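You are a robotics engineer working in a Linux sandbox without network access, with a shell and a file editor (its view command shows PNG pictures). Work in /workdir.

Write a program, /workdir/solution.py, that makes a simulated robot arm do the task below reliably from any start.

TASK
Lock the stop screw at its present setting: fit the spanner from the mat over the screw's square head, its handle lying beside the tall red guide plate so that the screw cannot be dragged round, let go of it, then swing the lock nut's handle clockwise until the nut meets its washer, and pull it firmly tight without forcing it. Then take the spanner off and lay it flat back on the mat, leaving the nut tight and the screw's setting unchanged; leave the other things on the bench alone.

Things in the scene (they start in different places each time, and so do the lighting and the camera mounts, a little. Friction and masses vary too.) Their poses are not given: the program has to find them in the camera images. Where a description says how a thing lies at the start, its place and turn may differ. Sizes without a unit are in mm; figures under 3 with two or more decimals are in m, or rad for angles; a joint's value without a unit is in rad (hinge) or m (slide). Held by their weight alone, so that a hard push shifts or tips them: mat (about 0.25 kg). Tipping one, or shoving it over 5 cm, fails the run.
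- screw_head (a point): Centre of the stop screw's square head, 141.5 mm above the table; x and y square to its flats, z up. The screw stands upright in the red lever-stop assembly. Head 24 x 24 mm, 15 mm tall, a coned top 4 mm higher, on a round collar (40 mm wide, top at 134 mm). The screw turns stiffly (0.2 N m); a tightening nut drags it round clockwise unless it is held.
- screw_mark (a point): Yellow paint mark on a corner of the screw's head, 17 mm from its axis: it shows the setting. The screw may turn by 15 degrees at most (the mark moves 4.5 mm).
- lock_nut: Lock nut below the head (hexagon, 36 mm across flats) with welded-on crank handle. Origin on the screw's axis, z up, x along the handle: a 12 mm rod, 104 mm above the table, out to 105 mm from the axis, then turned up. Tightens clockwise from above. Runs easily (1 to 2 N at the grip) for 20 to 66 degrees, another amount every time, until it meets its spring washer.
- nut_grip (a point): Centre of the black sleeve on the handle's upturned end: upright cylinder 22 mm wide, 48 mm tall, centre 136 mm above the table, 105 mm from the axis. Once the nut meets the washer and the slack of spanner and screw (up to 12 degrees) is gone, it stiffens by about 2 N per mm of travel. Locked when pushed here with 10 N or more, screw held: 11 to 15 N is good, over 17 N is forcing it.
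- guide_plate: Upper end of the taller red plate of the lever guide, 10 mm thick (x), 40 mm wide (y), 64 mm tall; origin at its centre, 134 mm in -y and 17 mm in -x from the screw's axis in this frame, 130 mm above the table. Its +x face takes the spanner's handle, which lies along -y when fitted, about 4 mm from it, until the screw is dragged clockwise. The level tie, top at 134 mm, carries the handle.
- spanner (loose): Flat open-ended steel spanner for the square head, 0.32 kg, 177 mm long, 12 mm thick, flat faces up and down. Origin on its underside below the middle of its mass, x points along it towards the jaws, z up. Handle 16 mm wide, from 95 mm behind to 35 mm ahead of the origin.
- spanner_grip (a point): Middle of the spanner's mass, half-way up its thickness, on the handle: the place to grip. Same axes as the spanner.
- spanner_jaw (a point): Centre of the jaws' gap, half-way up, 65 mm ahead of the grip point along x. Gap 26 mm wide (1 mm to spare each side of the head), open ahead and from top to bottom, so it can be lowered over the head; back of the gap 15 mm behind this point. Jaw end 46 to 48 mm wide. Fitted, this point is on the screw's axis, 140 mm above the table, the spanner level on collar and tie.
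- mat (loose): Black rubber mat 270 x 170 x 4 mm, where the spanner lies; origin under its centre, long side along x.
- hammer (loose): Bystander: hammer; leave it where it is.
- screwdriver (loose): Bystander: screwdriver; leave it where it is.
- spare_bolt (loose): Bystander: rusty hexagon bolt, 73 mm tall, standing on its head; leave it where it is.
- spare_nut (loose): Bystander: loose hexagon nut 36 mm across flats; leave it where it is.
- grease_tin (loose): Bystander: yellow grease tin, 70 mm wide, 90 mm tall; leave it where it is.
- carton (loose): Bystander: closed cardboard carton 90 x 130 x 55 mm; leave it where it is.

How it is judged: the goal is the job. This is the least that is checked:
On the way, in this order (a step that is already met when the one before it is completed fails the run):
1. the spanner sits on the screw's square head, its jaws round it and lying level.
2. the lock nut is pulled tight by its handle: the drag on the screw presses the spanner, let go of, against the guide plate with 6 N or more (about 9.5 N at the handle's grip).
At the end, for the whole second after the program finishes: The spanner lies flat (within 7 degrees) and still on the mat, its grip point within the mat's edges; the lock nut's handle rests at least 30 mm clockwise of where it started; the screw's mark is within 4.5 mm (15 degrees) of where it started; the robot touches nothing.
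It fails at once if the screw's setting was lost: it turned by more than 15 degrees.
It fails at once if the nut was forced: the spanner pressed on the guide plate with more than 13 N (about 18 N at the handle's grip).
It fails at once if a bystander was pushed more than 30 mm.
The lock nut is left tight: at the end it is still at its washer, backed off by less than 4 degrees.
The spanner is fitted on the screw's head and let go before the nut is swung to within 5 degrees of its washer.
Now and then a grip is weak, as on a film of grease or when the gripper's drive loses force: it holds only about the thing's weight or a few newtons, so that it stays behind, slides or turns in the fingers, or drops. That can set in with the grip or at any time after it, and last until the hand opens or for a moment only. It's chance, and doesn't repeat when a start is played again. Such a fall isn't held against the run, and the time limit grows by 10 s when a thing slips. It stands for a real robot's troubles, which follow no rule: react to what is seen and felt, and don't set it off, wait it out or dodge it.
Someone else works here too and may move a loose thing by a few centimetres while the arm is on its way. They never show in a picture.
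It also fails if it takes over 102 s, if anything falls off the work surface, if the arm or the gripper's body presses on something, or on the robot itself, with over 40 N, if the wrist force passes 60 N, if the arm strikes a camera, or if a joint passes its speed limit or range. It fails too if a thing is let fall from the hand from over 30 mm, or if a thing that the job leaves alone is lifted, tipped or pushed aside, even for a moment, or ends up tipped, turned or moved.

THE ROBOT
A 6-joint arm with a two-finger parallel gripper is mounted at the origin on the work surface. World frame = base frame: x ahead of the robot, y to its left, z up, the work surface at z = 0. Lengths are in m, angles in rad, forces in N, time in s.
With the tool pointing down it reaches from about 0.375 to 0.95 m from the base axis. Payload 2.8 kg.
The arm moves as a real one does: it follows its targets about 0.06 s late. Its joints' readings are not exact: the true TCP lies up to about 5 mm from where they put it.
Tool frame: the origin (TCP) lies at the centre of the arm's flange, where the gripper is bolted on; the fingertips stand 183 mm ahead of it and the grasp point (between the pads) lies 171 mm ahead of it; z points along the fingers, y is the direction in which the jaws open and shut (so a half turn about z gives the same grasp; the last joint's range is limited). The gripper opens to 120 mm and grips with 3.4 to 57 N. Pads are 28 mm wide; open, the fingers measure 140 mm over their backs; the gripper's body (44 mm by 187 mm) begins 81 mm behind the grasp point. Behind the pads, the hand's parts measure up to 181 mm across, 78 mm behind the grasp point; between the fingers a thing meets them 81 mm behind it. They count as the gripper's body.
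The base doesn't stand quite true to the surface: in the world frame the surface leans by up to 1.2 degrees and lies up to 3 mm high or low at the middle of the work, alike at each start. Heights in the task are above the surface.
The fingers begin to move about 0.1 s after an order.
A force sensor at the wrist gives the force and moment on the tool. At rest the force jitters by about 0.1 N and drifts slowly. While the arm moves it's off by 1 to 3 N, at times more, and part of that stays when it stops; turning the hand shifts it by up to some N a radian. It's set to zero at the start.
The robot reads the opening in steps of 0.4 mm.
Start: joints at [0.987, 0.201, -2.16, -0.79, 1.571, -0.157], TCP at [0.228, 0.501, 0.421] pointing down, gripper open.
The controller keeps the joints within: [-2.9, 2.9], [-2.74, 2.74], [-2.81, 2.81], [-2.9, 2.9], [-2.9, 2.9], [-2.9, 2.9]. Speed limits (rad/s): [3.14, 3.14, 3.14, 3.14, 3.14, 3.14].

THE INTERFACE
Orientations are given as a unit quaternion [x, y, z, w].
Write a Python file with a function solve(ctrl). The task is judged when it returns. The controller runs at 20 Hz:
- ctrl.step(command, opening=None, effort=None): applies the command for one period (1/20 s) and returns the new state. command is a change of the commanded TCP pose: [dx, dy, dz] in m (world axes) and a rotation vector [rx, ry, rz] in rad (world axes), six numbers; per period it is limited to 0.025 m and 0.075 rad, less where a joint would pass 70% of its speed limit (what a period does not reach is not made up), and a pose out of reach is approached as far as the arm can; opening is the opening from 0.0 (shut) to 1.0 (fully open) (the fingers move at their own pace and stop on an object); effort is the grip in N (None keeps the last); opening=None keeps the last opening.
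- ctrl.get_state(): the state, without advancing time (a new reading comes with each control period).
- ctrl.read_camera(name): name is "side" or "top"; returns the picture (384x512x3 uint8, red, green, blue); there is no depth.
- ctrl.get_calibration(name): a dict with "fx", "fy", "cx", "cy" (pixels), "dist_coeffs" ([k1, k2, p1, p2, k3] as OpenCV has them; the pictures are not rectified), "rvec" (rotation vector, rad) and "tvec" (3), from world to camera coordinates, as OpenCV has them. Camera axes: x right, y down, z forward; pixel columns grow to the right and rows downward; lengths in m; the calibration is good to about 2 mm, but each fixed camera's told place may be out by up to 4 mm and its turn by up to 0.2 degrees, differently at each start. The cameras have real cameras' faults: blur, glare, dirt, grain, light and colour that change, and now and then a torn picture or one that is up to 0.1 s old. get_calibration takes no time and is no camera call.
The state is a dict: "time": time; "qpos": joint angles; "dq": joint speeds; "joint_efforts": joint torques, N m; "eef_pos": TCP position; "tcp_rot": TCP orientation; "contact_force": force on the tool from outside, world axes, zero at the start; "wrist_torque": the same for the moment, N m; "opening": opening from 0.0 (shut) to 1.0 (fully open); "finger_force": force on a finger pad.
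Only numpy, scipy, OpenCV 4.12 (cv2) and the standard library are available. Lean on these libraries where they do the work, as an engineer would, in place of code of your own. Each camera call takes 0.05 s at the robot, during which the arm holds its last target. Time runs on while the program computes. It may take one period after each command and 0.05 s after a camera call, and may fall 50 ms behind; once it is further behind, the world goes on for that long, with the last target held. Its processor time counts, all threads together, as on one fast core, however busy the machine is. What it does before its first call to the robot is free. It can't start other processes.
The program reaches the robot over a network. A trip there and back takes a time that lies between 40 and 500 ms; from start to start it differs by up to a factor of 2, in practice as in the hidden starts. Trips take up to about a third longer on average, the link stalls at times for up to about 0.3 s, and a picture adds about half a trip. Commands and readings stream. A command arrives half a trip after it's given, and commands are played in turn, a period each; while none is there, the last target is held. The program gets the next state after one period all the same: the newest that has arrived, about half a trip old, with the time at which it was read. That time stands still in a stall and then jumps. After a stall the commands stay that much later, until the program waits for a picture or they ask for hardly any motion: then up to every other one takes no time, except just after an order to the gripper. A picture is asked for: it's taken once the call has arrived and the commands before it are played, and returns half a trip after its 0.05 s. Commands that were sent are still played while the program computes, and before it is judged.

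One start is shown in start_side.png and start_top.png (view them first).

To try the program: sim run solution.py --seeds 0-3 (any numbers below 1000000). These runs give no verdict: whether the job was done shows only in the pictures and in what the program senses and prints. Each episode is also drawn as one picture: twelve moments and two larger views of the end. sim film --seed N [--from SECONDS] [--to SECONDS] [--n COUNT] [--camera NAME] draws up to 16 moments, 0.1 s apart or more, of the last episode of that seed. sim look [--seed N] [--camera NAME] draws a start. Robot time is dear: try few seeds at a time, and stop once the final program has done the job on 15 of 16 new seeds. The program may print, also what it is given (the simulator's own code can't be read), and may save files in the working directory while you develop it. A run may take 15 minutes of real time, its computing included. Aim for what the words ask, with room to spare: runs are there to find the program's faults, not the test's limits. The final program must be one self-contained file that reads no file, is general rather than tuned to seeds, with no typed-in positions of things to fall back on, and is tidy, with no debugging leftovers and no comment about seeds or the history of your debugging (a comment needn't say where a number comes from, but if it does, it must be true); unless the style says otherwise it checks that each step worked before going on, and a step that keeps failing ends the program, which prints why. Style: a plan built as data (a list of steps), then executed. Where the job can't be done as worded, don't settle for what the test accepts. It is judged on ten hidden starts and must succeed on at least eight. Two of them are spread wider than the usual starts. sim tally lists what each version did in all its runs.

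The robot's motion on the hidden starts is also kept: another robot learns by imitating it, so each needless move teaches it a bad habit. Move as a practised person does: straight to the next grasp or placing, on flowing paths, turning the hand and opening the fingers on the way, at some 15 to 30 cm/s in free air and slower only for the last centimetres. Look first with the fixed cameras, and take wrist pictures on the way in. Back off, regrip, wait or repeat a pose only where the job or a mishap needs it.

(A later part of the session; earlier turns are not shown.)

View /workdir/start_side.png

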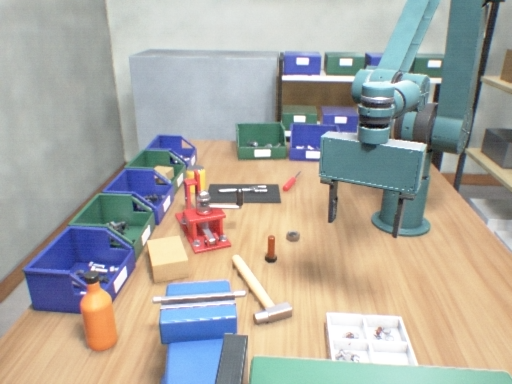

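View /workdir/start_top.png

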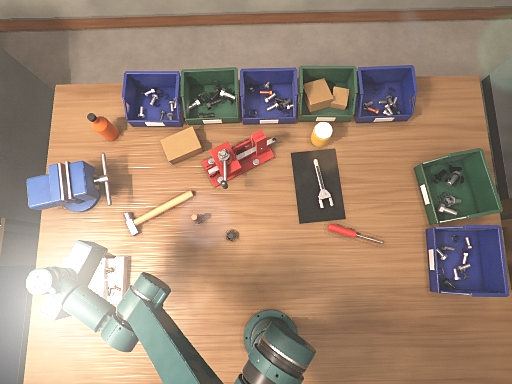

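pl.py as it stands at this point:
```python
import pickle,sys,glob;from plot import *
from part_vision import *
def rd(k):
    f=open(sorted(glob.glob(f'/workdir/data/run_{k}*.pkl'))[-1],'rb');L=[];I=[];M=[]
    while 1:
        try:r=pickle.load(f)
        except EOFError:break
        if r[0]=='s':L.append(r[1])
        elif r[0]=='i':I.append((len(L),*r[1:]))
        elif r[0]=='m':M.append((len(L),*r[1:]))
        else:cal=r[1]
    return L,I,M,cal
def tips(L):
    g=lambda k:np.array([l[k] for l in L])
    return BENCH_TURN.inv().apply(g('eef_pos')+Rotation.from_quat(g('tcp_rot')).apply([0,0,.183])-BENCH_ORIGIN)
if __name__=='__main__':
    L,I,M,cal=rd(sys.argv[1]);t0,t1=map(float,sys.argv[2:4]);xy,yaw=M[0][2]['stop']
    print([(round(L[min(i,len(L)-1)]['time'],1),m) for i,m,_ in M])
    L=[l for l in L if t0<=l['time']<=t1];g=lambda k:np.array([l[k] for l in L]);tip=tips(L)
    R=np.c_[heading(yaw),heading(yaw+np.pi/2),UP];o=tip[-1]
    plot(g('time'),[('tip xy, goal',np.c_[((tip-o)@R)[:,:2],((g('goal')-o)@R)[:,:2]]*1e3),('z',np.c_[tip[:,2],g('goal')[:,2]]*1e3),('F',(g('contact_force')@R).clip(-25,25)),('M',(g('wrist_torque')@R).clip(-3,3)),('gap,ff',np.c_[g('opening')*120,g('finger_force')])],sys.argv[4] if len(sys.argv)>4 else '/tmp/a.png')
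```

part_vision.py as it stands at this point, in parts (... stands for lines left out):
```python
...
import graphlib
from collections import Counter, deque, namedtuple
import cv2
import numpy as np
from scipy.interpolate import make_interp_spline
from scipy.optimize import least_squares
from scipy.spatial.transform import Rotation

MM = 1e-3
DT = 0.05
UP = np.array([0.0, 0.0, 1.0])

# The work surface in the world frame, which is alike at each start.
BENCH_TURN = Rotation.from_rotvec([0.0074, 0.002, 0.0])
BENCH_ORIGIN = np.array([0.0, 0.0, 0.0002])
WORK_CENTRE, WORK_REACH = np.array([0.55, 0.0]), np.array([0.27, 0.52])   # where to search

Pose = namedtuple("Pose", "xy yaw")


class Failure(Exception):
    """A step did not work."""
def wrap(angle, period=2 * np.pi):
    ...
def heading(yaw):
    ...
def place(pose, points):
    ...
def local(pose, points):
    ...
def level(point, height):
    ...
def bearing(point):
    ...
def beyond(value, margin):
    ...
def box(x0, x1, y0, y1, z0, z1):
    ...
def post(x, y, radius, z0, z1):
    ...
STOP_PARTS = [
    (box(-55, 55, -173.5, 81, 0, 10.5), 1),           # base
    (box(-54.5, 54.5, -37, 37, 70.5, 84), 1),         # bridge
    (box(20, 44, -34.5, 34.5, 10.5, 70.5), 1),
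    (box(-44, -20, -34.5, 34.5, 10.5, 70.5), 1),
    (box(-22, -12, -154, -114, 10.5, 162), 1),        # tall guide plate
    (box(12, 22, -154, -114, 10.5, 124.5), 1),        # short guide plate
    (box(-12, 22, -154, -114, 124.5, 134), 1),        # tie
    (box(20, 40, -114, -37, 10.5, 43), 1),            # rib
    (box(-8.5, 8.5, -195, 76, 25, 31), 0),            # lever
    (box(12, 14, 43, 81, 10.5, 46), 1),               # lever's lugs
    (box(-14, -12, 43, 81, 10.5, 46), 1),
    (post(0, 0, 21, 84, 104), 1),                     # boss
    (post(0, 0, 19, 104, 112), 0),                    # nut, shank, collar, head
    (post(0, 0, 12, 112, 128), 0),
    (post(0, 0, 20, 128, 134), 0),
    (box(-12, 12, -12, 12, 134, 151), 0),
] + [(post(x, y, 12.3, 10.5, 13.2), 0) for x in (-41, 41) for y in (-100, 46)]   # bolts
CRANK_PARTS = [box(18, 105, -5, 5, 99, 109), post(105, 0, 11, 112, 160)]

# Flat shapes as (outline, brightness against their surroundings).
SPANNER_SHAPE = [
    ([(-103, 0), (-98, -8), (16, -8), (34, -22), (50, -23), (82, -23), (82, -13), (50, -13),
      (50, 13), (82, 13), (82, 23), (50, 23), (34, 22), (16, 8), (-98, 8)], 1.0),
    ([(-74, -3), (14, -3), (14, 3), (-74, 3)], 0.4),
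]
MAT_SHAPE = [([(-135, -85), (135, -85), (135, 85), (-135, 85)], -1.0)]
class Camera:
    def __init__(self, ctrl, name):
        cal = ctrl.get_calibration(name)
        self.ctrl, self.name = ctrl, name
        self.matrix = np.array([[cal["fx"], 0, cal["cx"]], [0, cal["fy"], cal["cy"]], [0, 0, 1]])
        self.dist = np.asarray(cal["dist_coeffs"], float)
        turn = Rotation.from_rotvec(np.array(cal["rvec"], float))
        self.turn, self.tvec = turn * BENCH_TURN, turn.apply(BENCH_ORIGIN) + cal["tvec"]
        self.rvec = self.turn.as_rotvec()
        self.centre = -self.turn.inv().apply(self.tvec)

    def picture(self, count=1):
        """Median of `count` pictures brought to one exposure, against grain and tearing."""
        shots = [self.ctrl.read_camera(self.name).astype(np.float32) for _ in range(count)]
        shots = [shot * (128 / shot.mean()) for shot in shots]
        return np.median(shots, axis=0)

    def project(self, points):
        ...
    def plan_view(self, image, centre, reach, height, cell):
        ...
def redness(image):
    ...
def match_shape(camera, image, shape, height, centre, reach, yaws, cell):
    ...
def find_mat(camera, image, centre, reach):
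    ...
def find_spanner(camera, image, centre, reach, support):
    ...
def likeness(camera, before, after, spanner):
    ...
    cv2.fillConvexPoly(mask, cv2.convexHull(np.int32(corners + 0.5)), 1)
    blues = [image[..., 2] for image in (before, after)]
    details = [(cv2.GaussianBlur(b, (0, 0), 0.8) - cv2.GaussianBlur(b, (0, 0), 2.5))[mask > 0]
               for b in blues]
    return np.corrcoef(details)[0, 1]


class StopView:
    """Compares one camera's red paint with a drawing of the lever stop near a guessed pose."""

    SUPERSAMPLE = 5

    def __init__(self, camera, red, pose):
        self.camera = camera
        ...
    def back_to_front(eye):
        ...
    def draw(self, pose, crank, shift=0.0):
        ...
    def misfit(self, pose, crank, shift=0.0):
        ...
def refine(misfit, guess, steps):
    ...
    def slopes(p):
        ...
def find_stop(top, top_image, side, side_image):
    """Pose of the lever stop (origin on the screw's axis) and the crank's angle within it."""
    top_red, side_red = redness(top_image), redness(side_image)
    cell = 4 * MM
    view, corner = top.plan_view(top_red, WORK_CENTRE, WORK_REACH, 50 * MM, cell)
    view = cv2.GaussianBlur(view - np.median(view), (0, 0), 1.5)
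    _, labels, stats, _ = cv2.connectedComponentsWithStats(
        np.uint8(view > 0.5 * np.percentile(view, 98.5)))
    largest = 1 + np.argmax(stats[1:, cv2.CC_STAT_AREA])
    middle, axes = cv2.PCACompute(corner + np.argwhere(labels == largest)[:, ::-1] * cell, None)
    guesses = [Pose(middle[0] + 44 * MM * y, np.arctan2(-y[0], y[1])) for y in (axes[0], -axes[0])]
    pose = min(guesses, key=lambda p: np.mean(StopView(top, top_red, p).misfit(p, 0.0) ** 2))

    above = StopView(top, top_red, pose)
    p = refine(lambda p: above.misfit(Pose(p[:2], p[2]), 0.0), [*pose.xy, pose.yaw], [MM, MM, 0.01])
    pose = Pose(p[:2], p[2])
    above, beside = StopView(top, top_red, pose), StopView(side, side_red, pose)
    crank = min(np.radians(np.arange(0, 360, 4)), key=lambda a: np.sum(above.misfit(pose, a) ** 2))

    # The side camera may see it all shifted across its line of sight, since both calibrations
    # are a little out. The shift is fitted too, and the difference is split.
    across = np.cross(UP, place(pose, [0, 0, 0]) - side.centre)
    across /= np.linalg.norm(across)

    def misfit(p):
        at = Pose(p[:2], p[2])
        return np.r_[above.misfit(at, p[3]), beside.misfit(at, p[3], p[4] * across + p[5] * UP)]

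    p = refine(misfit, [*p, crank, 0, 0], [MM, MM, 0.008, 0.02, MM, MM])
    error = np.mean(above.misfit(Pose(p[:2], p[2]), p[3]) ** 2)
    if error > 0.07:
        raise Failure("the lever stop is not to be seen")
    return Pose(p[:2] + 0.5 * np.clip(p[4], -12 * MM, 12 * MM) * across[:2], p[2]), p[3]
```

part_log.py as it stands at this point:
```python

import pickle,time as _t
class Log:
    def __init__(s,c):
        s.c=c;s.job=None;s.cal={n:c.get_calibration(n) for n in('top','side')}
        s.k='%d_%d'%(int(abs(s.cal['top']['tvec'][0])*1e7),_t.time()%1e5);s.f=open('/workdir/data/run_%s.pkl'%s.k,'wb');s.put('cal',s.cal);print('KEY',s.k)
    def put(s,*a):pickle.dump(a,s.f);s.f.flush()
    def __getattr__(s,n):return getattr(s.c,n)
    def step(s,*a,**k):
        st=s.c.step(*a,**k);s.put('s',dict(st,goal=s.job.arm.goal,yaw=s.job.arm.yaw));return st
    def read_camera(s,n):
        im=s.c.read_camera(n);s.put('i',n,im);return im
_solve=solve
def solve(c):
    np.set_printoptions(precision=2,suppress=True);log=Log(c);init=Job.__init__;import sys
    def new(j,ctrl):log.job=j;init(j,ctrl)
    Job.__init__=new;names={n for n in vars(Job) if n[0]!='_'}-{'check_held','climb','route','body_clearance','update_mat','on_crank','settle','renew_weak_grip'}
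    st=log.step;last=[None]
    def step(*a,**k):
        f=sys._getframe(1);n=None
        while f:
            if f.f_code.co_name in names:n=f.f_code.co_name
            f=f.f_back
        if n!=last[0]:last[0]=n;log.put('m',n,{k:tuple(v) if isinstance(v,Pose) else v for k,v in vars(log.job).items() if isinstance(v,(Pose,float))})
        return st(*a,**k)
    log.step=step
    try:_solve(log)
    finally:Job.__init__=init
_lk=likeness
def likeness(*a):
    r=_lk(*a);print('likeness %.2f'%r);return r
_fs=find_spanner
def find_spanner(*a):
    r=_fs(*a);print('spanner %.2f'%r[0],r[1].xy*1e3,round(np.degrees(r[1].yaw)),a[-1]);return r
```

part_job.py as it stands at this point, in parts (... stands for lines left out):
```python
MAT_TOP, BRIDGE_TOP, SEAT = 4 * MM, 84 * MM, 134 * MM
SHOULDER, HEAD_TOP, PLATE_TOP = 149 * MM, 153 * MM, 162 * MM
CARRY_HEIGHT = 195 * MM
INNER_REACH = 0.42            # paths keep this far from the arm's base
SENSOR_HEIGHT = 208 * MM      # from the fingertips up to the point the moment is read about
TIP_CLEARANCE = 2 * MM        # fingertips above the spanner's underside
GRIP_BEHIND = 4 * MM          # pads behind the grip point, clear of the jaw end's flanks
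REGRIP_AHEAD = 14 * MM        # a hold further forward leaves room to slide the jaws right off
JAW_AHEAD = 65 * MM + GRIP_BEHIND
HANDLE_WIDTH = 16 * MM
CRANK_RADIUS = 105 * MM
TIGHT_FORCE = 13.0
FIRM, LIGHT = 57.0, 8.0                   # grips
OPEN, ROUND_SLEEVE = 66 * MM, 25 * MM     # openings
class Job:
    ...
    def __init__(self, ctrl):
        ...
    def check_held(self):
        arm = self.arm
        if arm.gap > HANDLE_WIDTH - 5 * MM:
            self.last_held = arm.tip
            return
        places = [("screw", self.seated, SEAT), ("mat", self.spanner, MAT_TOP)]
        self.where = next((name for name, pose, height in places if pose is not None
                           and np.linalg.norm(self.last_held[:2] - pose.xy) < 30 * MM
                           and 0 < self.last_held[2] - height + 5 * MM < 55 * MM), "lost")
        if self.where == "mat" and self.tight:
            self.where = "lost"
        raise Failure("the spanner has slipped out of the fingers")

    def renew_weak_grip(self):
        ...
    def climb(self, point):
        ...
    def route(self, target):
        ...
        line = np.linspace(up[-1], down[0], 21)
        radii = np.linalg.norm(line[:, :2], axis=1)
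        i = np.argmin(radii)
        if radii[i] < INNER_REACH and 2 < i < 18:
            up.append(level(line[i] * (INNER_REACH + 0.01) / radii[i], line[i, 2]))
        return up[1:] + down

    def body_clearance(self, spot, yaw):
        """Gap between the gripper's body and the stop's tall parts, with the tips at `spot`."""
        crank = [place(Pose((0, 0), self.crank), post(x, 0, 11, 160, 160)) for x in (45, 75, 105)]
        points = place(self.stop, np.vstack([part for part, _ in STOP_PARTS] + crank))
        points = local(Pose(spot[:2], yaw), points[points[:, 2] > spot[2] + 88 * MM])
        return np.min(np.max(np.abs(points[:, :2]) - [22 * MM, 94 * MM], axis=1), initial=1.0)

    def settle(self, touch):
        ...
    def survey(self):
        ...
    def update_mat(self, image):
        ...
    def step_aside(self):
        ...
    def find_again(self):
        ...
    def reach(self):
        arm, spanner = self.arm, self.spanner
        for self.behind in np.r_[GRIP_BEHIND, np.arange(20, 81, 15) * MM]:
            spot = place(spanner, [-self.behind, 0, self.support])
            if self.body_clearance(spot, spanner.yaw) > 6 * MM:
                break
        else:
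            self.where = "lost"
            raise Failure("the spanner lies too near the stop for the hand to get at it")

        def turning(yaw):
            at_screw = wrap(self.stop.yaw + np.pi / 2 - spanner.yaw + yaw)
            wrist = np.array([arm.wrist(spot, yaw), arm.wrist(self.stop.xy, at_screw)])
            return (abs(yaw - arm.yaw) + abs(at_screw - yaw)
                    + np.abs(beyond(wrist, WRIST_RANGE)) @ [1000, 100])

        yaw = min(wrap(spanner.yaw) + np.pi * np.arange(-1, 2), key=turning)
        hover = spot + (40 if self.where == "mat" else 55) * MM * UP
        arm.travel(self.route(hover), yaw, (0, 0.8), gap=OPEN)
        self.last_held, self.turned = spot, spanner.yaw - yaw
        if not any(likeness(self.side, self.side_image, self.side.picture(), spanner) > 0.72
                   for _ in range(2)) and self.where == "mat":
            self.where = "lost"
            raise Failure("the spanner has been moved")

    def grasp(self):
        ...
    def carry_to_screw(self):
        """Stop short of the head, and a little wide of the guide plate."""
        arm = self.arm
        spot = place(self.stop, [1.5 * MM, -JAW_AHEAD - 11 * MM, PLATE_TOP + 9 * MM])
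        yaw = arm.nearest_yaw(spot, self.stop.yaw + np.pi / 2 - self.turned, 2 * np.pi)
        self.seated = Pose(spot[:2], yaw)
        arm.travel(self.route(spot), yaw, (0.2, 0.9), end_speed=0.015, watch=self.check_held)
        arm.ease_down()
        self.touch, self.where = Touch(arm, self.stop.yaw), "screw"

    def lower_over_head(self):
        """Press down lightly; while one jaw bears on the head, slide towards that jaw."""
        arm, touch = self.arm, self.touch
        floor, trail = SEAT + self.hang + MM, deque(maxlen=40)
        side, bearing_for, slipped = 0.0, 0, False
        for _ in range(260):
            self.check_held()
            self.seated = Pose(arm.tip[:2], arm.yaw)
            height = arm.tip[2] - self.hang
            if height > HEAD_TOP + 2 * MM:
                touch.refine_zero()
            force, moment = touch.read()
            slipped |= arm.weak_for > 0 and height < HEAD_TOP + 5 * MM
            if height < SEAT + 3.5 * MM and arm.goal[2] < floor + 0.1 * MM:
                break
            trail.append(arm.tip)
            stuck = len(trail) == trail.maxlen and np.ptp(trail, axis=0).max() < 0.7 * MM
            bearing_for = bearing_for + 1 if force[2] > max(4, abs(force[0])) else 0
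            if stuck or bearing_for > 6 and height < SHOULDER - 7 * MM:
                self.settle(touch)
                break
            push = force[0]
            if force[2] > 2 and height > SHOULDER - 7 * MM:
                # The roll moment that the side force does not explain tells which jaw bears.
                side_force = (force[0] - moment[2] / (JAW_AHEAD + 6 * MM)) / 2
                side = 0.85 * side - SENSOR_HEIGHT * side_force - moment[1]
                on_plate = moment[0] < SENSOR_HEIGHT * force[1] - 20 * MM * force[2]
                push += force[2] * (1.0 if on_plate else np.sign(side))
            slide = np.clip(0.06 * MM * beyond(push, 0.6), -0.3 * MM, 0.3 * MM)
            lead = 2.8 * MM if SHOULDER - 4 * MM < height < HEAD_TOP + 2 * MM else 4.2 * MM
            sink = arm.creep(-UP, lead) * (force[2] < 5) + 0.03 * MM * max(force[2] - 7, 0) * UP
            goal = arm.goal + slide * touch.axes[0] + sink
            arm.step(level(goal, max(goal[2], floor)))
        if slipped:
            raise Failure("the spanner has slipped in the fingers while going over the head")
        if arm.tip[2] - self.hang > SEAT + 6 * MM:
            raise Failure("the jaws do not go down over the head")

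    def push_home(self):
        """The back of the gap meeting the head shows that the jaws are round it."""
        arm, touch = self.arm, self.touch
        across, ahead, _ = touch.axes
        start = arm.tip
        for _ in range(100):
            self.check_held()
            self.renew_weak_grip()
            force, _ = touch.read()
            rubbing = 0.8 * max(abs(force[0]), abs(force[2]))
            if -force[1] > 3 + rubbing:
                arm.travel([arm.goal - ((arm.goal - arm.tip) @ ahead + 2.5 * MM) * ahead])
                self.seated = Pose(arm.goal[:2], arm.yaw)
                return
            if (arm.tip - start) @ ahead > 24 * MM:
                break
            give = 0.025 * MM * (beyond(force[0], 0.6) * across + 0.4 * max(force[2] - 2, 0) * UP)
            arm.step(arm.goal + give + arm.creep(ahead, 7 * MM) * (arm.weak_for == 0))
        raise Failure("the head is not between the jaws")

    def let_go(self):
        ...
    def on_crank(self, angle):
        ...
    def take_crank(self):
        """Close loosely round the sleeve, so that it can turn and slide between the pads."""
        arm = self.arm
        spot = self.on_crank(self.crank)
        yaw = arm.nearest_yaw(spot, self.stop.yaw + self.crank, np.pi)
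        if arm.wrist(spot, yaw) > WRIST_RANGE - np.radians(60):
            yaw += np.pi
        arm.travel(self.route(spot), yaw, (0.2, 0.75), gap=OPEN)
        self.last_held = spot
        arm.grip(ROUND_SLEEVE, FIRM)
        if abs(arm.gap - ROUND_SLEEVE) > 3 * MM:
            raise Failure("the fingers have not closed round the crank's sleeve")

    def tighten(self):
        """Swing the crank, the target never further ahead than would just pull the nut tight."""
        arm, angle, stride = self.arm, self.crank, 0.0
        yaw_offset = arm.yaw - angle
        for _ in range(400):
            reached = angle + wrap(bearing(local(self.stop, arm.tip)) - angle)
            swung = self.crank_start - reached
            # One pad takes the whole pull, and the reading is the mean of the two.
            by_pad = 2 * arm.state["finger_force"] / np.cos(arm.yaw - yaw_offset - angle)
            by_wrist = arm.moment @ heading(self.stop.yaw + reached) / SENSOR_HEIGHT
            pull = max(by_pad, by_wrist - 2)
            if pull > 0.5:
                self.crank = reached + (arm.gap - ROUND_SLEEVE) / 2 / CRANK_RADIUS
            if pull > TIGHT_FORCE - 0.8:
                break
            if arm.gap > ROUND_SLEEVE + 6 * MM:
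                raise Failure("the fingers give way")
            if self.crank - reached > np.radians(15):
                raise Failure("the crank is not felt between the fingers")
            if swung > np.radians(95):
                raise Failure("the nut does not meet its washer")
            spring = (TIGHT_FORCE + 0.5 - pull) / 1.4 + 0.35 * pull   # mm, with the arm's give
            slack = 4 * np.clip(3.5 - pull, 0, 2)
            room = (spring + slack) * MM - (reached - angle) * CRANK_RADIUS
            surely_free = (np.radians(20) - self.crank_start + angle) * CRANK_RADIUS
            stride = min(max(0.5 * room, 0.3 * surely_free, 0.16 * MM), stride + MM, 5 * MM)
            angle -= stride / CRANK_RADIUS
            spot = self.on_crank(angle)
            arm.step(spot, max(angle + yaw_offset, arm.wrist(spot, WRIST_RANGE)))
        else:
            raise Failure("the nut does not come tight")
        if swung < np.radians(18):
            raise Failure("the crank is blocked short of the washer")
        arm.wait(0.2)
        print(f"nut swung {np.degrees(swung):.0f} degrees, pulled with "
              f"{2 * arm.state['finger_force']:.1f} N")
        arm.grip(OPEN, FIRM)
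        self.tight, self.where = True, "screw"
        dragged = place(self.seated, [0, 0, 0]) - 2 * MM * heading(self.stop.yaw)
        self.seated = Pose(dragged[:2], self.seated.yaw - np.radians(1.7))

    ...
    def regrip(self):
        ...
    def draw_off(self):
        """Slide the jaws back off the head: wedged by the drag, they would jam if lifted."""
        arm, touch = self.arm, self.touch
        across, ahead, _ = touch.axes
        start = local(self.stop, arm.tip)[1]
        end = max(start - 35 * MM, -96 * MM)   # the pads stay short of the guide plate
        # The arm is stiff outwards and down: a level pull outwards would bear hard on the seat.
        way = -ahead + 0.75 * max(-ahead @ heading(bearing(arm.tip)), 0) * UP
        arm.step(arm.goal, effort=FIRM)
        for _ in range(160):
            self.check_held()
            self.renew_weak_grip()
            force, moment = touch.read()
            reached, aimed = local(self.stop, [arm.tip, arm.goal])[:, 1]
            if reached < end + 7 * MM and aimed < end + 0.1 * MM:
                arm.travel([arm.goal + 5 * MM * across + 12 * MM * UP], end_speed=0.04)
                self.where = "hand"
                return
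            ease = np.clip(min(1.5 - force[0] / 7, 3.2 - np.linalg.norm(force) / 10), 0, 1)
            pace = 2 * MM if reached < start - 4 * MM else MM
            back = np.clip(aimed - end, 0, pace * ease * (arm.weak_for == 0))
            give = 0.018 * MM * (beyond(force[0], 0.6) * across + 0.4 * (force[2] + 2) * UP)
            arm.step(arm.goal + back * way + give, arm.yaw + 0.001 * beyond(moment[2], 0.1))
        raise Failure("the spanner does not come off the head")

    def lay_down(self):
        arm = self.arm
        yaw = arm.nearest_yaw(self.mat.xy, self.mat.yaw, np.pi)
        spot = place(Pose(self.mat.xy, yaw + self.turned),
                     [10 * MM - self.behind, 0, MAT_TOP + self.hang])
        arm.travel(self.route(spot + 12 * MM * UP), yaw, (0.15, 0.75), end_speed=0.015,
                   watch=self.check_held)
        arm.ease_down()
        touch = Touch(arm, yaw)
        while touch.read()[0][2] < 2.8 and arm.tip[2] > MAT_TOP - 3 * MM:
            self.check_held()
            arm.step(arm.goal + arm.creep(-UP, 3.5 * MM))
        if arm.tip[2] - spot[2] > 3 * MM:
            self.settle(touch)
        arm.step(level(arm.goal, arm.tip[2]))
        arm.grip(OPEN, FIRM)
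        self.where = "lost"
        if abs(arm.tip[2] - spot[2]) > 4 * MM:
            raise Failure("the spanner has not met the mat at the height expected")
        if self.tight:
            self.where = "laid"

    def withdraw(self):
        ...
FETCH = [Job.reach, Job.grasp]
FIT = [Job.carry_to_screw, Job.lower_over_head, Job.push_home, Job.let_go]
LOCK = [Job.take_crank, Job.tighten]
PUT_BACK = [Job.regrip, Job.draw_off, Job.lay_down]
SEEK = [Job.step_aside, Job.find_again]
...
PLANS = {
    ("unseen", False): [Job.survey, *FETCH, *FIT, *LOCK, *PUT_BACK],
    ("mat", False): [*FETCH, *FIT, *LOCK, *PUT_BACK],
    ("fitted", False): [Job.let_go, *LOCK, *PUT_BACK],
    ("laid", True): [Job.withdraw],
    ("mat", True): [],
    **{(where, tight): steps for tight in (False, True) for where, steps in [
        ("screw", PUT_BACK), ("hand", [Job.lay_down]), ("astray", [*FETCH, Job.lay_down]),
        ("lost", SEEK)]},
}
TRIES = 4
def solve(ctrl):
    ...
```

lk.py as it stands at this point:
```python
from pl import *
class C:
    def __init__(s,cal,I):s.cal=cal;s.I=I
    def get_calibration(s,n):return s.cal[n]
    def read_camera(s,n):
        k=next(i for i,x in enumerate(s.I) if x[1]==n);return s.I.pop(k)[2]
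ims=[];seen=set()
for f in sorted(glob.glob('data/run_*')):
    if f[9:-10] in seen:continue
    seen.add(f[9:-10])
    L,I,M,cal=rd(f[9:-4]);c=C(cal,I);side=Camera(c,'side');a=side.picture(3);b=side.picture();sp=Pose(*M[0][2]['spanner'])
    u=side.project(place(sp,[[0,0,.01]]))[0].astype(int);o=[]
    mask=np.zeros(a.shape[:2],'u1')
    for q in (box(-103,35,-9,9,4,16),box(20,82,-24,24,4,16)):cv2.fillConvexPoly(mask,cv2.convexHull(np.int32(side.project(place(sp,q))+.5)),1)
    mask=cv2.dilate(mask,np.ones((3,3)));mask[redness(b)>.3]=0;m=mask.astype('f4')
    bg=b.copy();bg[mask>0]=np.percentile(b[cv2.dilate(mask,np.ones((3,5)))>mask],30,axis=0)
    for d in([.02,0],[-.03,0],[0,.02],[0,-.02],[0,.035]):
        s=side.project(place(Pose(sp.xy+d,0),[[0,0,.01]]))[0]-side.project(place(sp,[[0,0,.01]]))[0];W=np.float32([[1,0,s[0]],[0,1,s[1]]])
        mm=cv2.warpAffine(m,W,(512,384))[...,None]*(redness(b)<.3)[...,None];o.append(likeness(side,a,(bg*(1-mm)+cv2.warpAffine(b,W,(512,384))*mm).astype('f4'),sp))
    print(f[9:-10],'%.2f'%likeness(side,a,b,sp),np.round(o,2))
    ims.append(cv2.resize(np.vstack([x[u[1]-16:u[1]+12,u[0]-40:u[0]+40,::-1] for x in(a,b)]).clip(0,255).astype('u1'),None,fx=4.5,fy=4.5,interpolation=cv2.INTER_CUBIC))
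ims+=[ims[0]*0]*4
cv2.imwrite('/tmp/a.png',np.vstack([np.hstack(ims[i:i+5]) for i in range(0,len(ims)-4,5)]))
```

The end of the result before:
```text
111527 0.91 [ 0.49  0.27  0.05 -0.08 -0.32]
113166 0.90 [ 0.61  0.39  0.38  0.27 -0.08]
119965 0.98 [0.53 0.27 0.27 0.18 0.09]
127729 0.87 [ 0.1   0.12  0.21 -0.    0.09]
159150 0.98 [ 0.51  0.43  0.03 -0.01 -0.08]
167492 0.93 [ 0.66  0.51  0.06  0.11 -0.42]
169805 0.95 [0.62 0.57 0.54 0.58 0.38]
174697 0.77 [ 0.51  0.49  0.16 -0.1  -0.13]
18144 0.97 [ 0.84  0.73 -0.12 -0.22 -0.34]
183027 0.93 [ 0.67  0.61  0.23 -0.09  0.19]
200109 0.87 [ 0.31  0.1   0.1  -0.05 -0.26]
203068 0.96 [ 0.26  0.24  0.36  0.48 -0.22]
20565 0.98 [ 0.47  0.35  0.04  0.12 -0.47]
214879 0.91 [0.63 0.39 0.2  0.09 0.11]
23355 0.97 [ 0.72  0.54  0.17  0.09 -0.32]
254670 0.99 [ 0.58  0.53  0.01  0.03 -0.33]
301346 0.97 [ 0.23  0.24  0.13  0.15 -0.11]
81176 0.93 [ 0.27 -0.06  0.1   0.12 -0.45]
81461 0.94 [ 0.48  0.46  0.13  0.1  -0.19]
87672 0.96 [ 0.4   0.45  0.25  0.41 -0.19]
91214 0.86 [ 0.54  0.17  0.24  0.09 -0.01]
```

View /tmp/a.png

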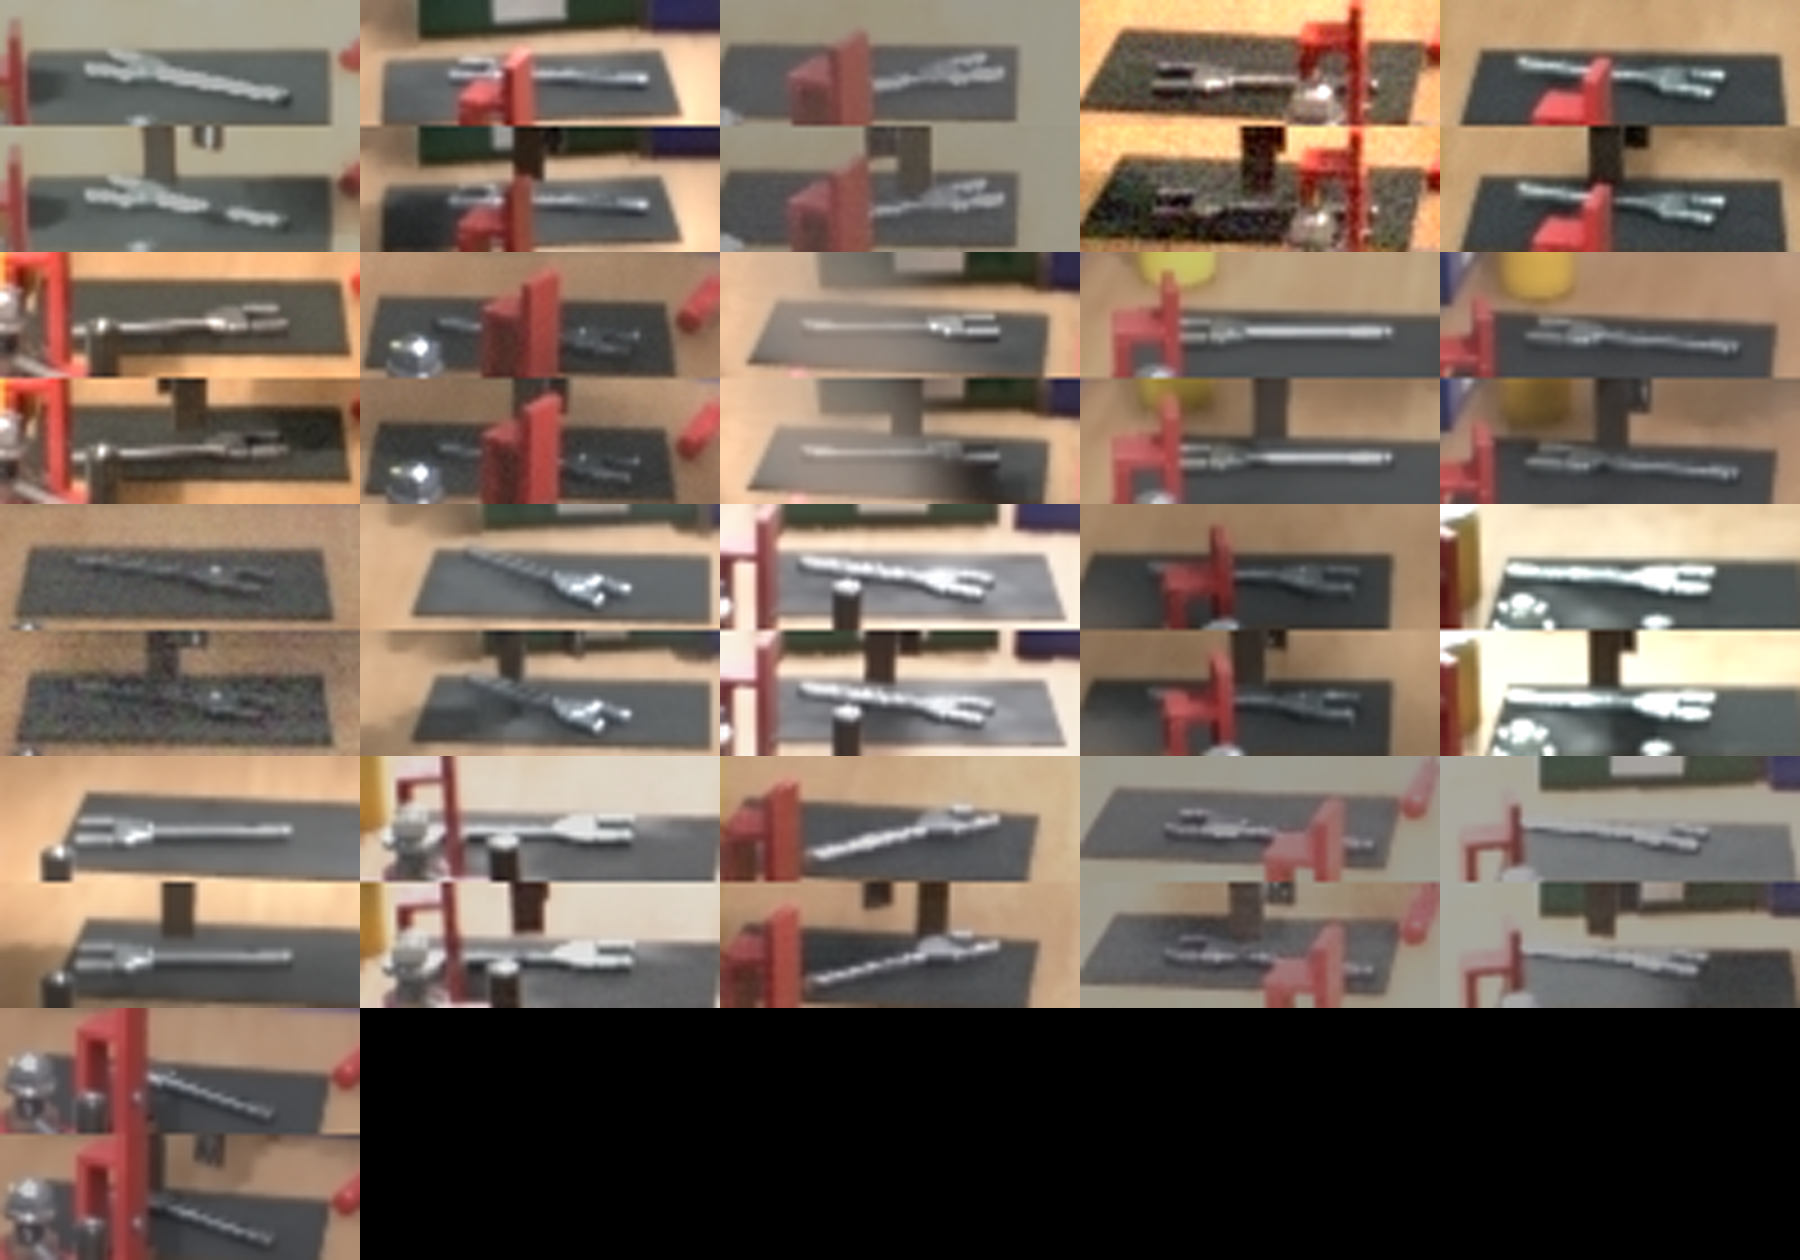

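```bash
cd /workdir; cat > com.py <<'E'
from pl import *
np.set_printoptions(precision=1,suppress=True,linewidth=200)
D=[];ims=[];seen=set()
for f in sorted(glob.glob('data/run_*')):
    L,I,M,cal=rd(f[9:-4]);m={}
    for i,n,v in M:m.setdefault(n,(i,v))
    if 'take_crank' not in m or 'grasp' not in m or sum(n=='grasp' for _,n,_ in M)>1:continue
    T=tips(L);Mo=np.array([l['wrist_torque'] for l in L]);i=m['carry_to_screw'][0];sp=Pose(*m['grasp'][1]['spanner']);st=Pose(*m['grasp'][1]['stop'])
    k=[j for j in range(i,i+30) if .012<T[j,2]<.09];z=Mo[i-22:i-10].mean(0);y=heading(sp.yaw+np.pi/2)
    h=local(st,T[m['let_go'][0]-3]);D.append([(Mo[k]-z).mean(0)@y/3.2*1e3,np.median((Mo[k]-z)@y)/3.2*1e3,len(k),h[1]*1e3+65])
    tops=[x[2].astype('f4') for x in I if x[1]=='top']
    if len(tops)>3 and f[9:-10] not in seen:
        seen.add(f[9:-10]);a,b=[x.mean(2)*110/x.mean() for x in (tops[0],tops[3])];ims.append(cv2.resize(np.dstack([a,a,b])[90:270,110:410].clip(0,255).astype('u1'),None,fx=1.25,fy=1.25))
D=np.array(D);print(D.T,np.corrcoef(D.T)[3],D.std(0))
ims+=[ims[0]*0]*4
cv2.imwrite('/tmp/a.png',np.vstack([np.hstack(ims[i:i+5]) for i in range(0,len(ims)-4,5)]))
E
python3 com.py
```

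View /tmp/a.png

```text
[[  9.4   2.7  12.1  12.3  16.   12.   17.8  14.7  15.8   3.9   5.2  15.9  15.6  22.7   5.6   5.6   6.4  13.9  10.   -0.1   2.9   7.8   1.5]
 [  9.7   0.5  10.4   8.3  12.4   9.4  16.7  16.2  16.5   7.4   6.6  15.4  14.7  23.3   3.3   3.6   3.5  15.    6.9  10.8   2.6   3.   10. ]
 [  8.    7.    7.    7.    6.    7.    6.   10.   10.    7.    7.    7.    7.    6.    6.    6.    6.    7.    7.    6.    7.    6.    7. ]
 [ -3.4   2.1 -10.1  -7.1  -8.3  -5.5  -2.7 -12.1 -11.9   0.1  -4.8  -3.8  -3.8 -14.5  -6.1  -5.8  -6.   -9.2  -1.4  -5.3  -4.4  -9.7  -4.4]] [-0.5 -0.5 -0.2  1. ] [5.9 5.7 1.1 3.9]
```

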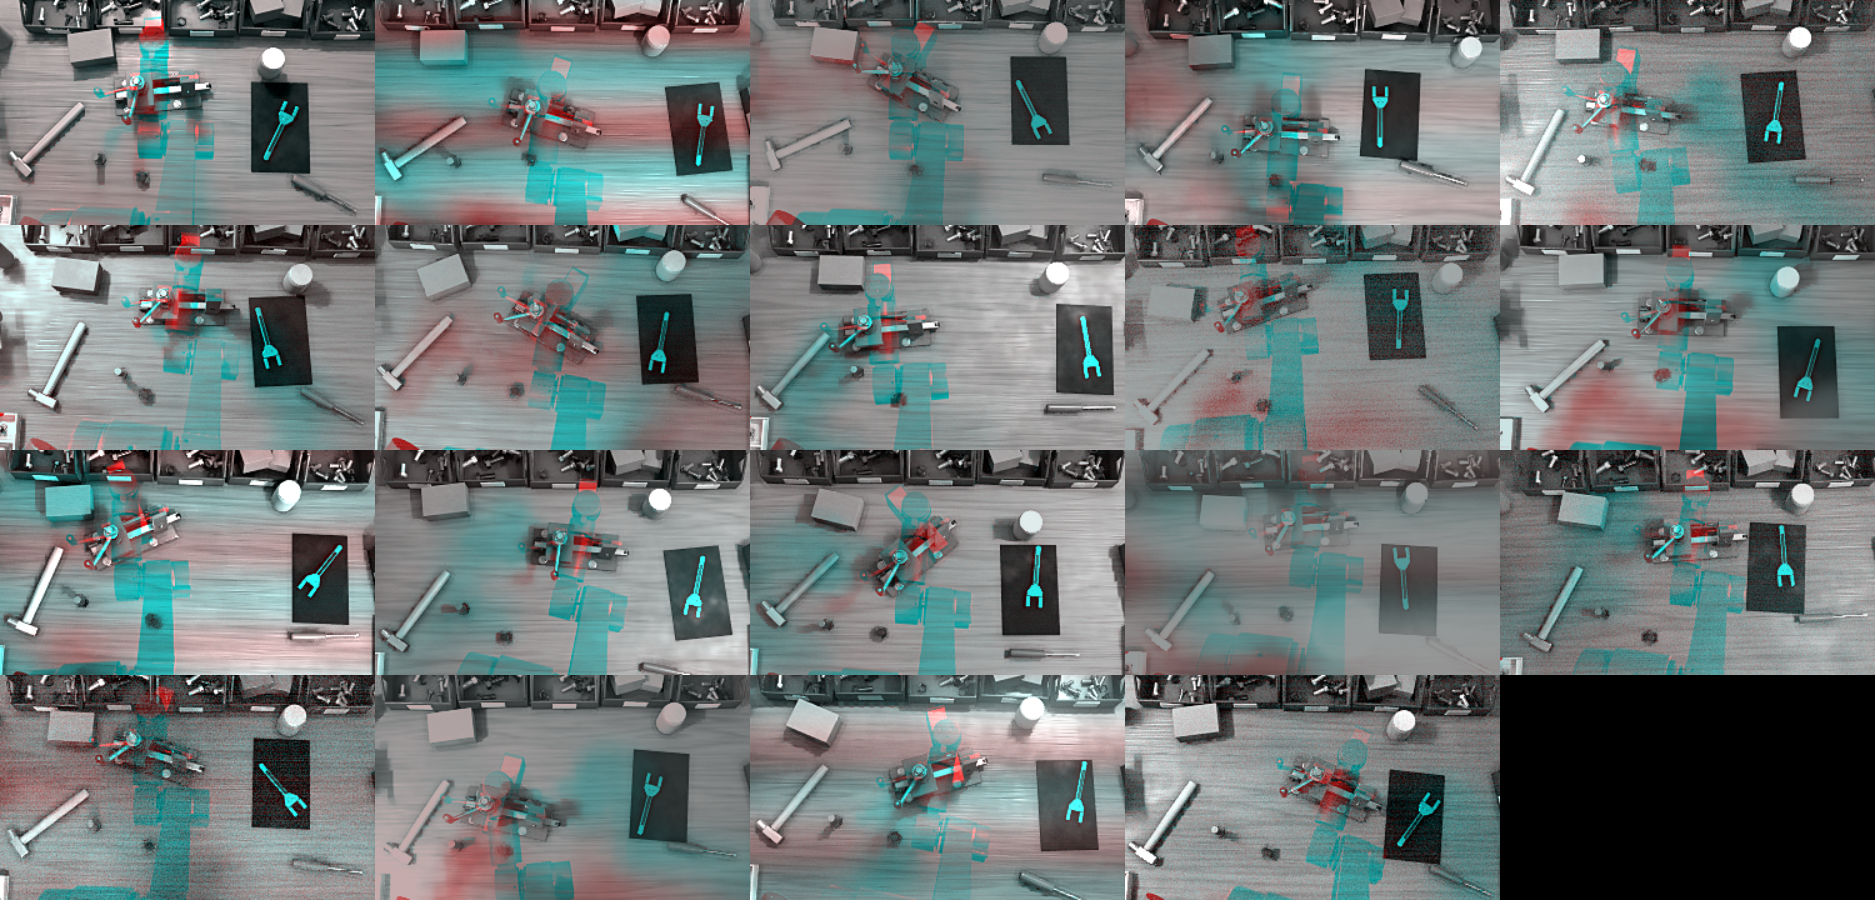

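```bash
cd /workdir; python3 - <<'E'
def cut(a,b,new):
    global s
    i=s.index(a);j=s.index(b,i);s=s[:i]+new+s[j:]
def rep(a,b):
    global s
    assert a in s,a
    s=s.replace(a,b)
s=open('part_vision.py').read()
cut("# The work surface in the world frame","WORK_CENTRE",'''# Found by touch, and alike at each start: the work surface as the arm reads it, and the turn
# about the base from the arm's readings to where the cameras see things.
BENCH_TURN = Rotation.from_rotvec([0.0074, 0.002, 0.0])
BENCH_ORIGIN = np.array([0.0, 0.0, 0.0002])
ARM_TO_CAMERAS = Rotation.from_euler("z", 0.007)
''')
rep("turn = Rotation.from_rotvec(np.array(cal[\"rvec\"], float))","turn = Rotation.from_rotvec(np.array(cal[\"rvec\"], float)) * ARM_TO_CAMERAS")
rep('''    def picture(self''','''    def correct(self, shift):
        """From now on, place whatever this camera sees `shift` further along."""
        self.tvec, self.centre = self.tvec - self.turn.apply(shift), self.centre + shift

    def picture(self''')
cut("def likeness(","class StopView",'''def spanner_moved(camera, before, after, spanner, in_front):
    """Whether the spanner has left its place between two pictures; `in_front` may hide it."""
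    def outline(points):
        return cv2.convexHull(np.int32(camera.project(points) + 0.5))

    mask = np.zeros(before.shape[:2], np.uint8)
    cv2.fillConvexPoly(mask, outline(place(spanner, box(-120, 100, -25, 25, 4, 16))), 1)
    for part in in_front:
        cv2.fillConvexPoly(mask, outline(part), 0)
        cv2.polylines(mask, [outline(part)], True, 0, 5)
    x, y, w, h = cv2.boundingRect(mask)
    dx, dy = 14, 5
    if mask.sum() < 60 or min(x - dx, y - dy) < 0:
        return False
    before, after = (cv2.GaussianBlur(blue, (0, 0), 0.8) - cv2.GaussianBlur(blue, (0, 0), 2.5)
                     for blue in (before[..., 2], after[..., 2]))
    scores = cv2.matchTemplate(after[y - dy:y + h + dy, x - dx:x + w + dx], before[y:y + h, x:x + w],
                               cv2.TM_CCOEFF_NORMED, mask=mask[y:y + h, x:x + w])
    in_place = scores[dy, dx - 1:dx + 2].max()
    return in_place < 0.6 or scores.max() > in_place + 0.02


''')
rep('''"""Pose of the lever stop (origin on the screw's axis) and the crank's angle within it."""''','''"""Pose of the lever stop (origin on the screw's axis) and the crank's angle within it.

    The top camera's calibration is corrected on the way, towards what the side camera sees.
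    """''')
rep("The shift is fitted too, and the difference is split.","The shift is fitted too.")
cut("    return Pose(p[:2] + 0.5 *","p[3]\n",'''    shift = 0.65 * np.clip(p[4], -12 * MM, 12 * MM) * across
    top.correct(shift)
    return Pose(p[:2] + shift[:2], p[2]), ''')
open('part_vision.py','w').write(s)

s=open('part_job.py').read()
cut('''        if not any(likeness''','''            self.where = "lost"
            raise Failure("the spanner has been moved")''','''        if self.where == "mat" and all(
                spanner_moved(self.side, self.side_image, self.side.picture(), spanner,
                              self.stop_parts()) for _ in range(2)):
''')
cut("    def body_clearance","        points = local(Pose(spot",'''    def stop_parts(self):
        crank = [place(Pose((0, 0), self.crank), part) for part in CRANK_PARTS]
        return [place(self.stop, part) for part in [part for part, _ in STOP_PARTS] + crank]

    def body_clearance(self, spot, yaw):
        """Gap between the gripper's body and the stop's tall parts, with the tips at `spot`."""
        points = np.vstack(self.stop_parts())
''')
rep("(40 if self.where == \"mat\" else 55) * MM * UP","50 * MM * UP")
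rep("[1.5 * MM, -JAW_AHEAD - 11 * MM,","[2 * MM, -JAW_AHEAD - 10 * MM,")
rep("        side, bearing_for, slipped = 0.0, 0, False","        side, bearing_for, sliding_for, slipped = 0.0, 0, 0, False")
rep("""                push += force[2] * (1.0 if on_plate else np.sign(side))
""","""                push += force[2] * (1.0 if on_plate else np.sign(side))
                sliding_for += 1
            # If sliding sideways does not help, it may be the back of the gap that bears.
            back = 0.25 * MM * (force[2] > 2 and 45 < sliding_for < 80)
""")
rep("goal = arm.goal + slide * touch.axes[0] + sink","goal = arm.goal + [slide, -back, 0] @ touch.axes + sink")
rep("@ ahead > 24 * MM","@ ahead > 27 * MM")
rep("> WRIST_RANGE - np.radians(60):","> WRIST_RANGE - np.radians(40):")
rep("""            by_pad = 2 * arm.state["finger_force"] / np.cos(arm.yaw - yaw_offset - angle)
""","""            askew = arm.yaw - yaw_offset - angle
            by_pad = 2 * arm.state["finger_force"] / np.cos(askew)
""")
rep("""            if swung > np.radians(95):""","""            if askew > np.radians(22) and pull < 4:
                raise Failure("the wrist is at the end of its range")
            if swung > np.radians(95):""")
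rep("""        way = -ahead + 0.75 * max(-ahead @ heading(bearing(arm.tip)), 0) * UP
""","""        slope = 0.75 * max(-ahead @ heading(bearing(arm.tip)), 0)
""")
rep("arm.goal + back * way + give","arm.goal + back * (slope * UP - ahead) + give")
rep("start - 4 * MM else MM","start - 4 * MM else MM / (1 + 2.5 * slope)")
rep("3.2 - np.linalg.norm(force) / 10","2.5 - np.linalg.norm(force) / 16")
rep("if abs(arm.tip[2] - spot[2]) > 4 * MM:","if not -4 * MM < arm.tip[2] - spot[2] < 11 * MM:")
open('part_job.py','w').write(s)
s=open('part_vision.py').read()
rep("CRANK_PARTS = [box(18, 105, -5, 5, 99, 109), post(105, 0, 11, 112, 160)]","CRANK_PARTS = [box(x, x + 29, -5, 5, 99, 109) for x in (18, 47, 76)] + [post(105, 0, 11, 112, 160)]")
open('part_vision.py','w').write(s)
s=open('part_log.py').read()
cut("_lk=likeness","_fs=","");rep("'settle',","'settle','stop_parts',")
open('part_log.py','w').write(s)
s=open('lk.py').read()
rep("ims=[];seen","""import inspect,part_vision as pv
exec(inspect.getsource(spanner_moved).replace('return in_place < 0.6 or scores.max() > in_place + 0.02',"return '%s%.2f/%.2f'%('M' if in_place < 0.6 or scores.max() > in_place + 0.02 else ' ',in_place,scores.max())"))
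def likeness(c,a,b,sp):
    st=Pose(*M[0][2]['stop']);return spanner_moved(c,a,b,sp,[place(st,p) for p in [p for p,_ in STOP_PARTS]+[place(Pose((0,0),M[0][2]['crank']),p) for p in CRANK_PARTS]])
ims=[];seen""")
rep("'%.2f'%likeness(side,a,b,sp),np.round(o,2)","likeness(side,a,b,sp),*o")
open('lk.py','w').write(s)
E
python3 lk.py
```

```text
111527  0.91/0.91 M0.58/0.90 M0.32/0.88 M0.12/0.89 M-0.00/0.89 M-0.33/0.81
113166  0.94/0.94 M0.66/0.87 M0.41/0.73 M0.22/0.83 M0.16/0.79 M-0.38/0.87
119965  0.98/0.98 M0.56/0.93 M0.33/0.91 M0.25/0.93 M0.11/0.96 M0.13/0.84
127729  0.81/0.81 M0.43/0.73 M0.26/0.69 M-0.04/0.78 M-0.19/0.80 M-0.09/0.76
159150  0.99/0.99 M0.52/0.91 M0.32/0.91 M0.02/0.95 M-0.04/0.95 M-0.17/0.88
167492  0.91/0.91 M0.70/0.87 M0.66/0.90 M0.04/0.90 M-0.03/0.88 M-0.50/0.84
169805  0.95/0.95 M0.52/0.82 M0.17/0.70 M0.24/0.90 M0.37/0.83 M0.07/0.87
174697  0.77/0.77 M0.54/0.69 M0.48/0.69 M0.16/0.69 M-0.01/0.63 M-0.19/0.73
18144  0.97/0.97 M0.87/0.94 M0.78/0.93 M-0.14/0.96 M-0.25/0.96 M-0.47/0.89
183027  0.94/0.94 M0.71/0.88 M0.65/0.87 M0.12/0.88 M-0.06/0.89 M0.02/0.83
200109  0.88/0.88 M0.39/0.85 M0.08/0.84 M0.11/0.86 M0.01/0.83 M-0.29/0.79
203068  0.97/0.97 M0.38/0.93 M0.22/0.93 M0.41/0.89 M0.55/0.86 M-0.13/0.89
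20565  0.98/0.98 M0.70/0.94 M0.48/0.92 M0.10/0.94 M0.20/0.89 M-0.53/0.94
214879  0.93/0.93 M0.57/0.87 M0.33/0.75 M0.00/0.91 M-0.03/0.88 M-0.15/0.81
23355  0.97/0.97 M0.73/0.90 M0.52/0.87 M0.12/0.95 M0.05/0.94 M-0.35/0.93
254670  0.99/0.99 M0.70/0.97 M0.52/0.97 M-0.11/0.97 M-0.05/0.96 M-0.50/0.89
301346  0.98/0.98 M0.63/0.93 M0.40/0.96 M-0.04/0.96 M-0.13/0.95 M-0.22/0.88
81176  0.94/0.94 M0.41/0.87 M0.00/0.90 M0.21/0.91 M0.22/0.92 M-0.41/0.87
81461  0.91/0.91 M0.59/0.80 M0.56/0.86 M0.03/0.89 M-0.03/0.86 M-0.31/0.86
87672  0.94/0.94 M0.55/0.89 M0.50/0.88 M-0.04/0.89 M0.29/0.82 M-0.45/0.89
91214  0.94/0.94 M0.53/0.89 M-0.07/0.87 M0.17/0.90 M0.08/0.91 M-0.34/0.84
```

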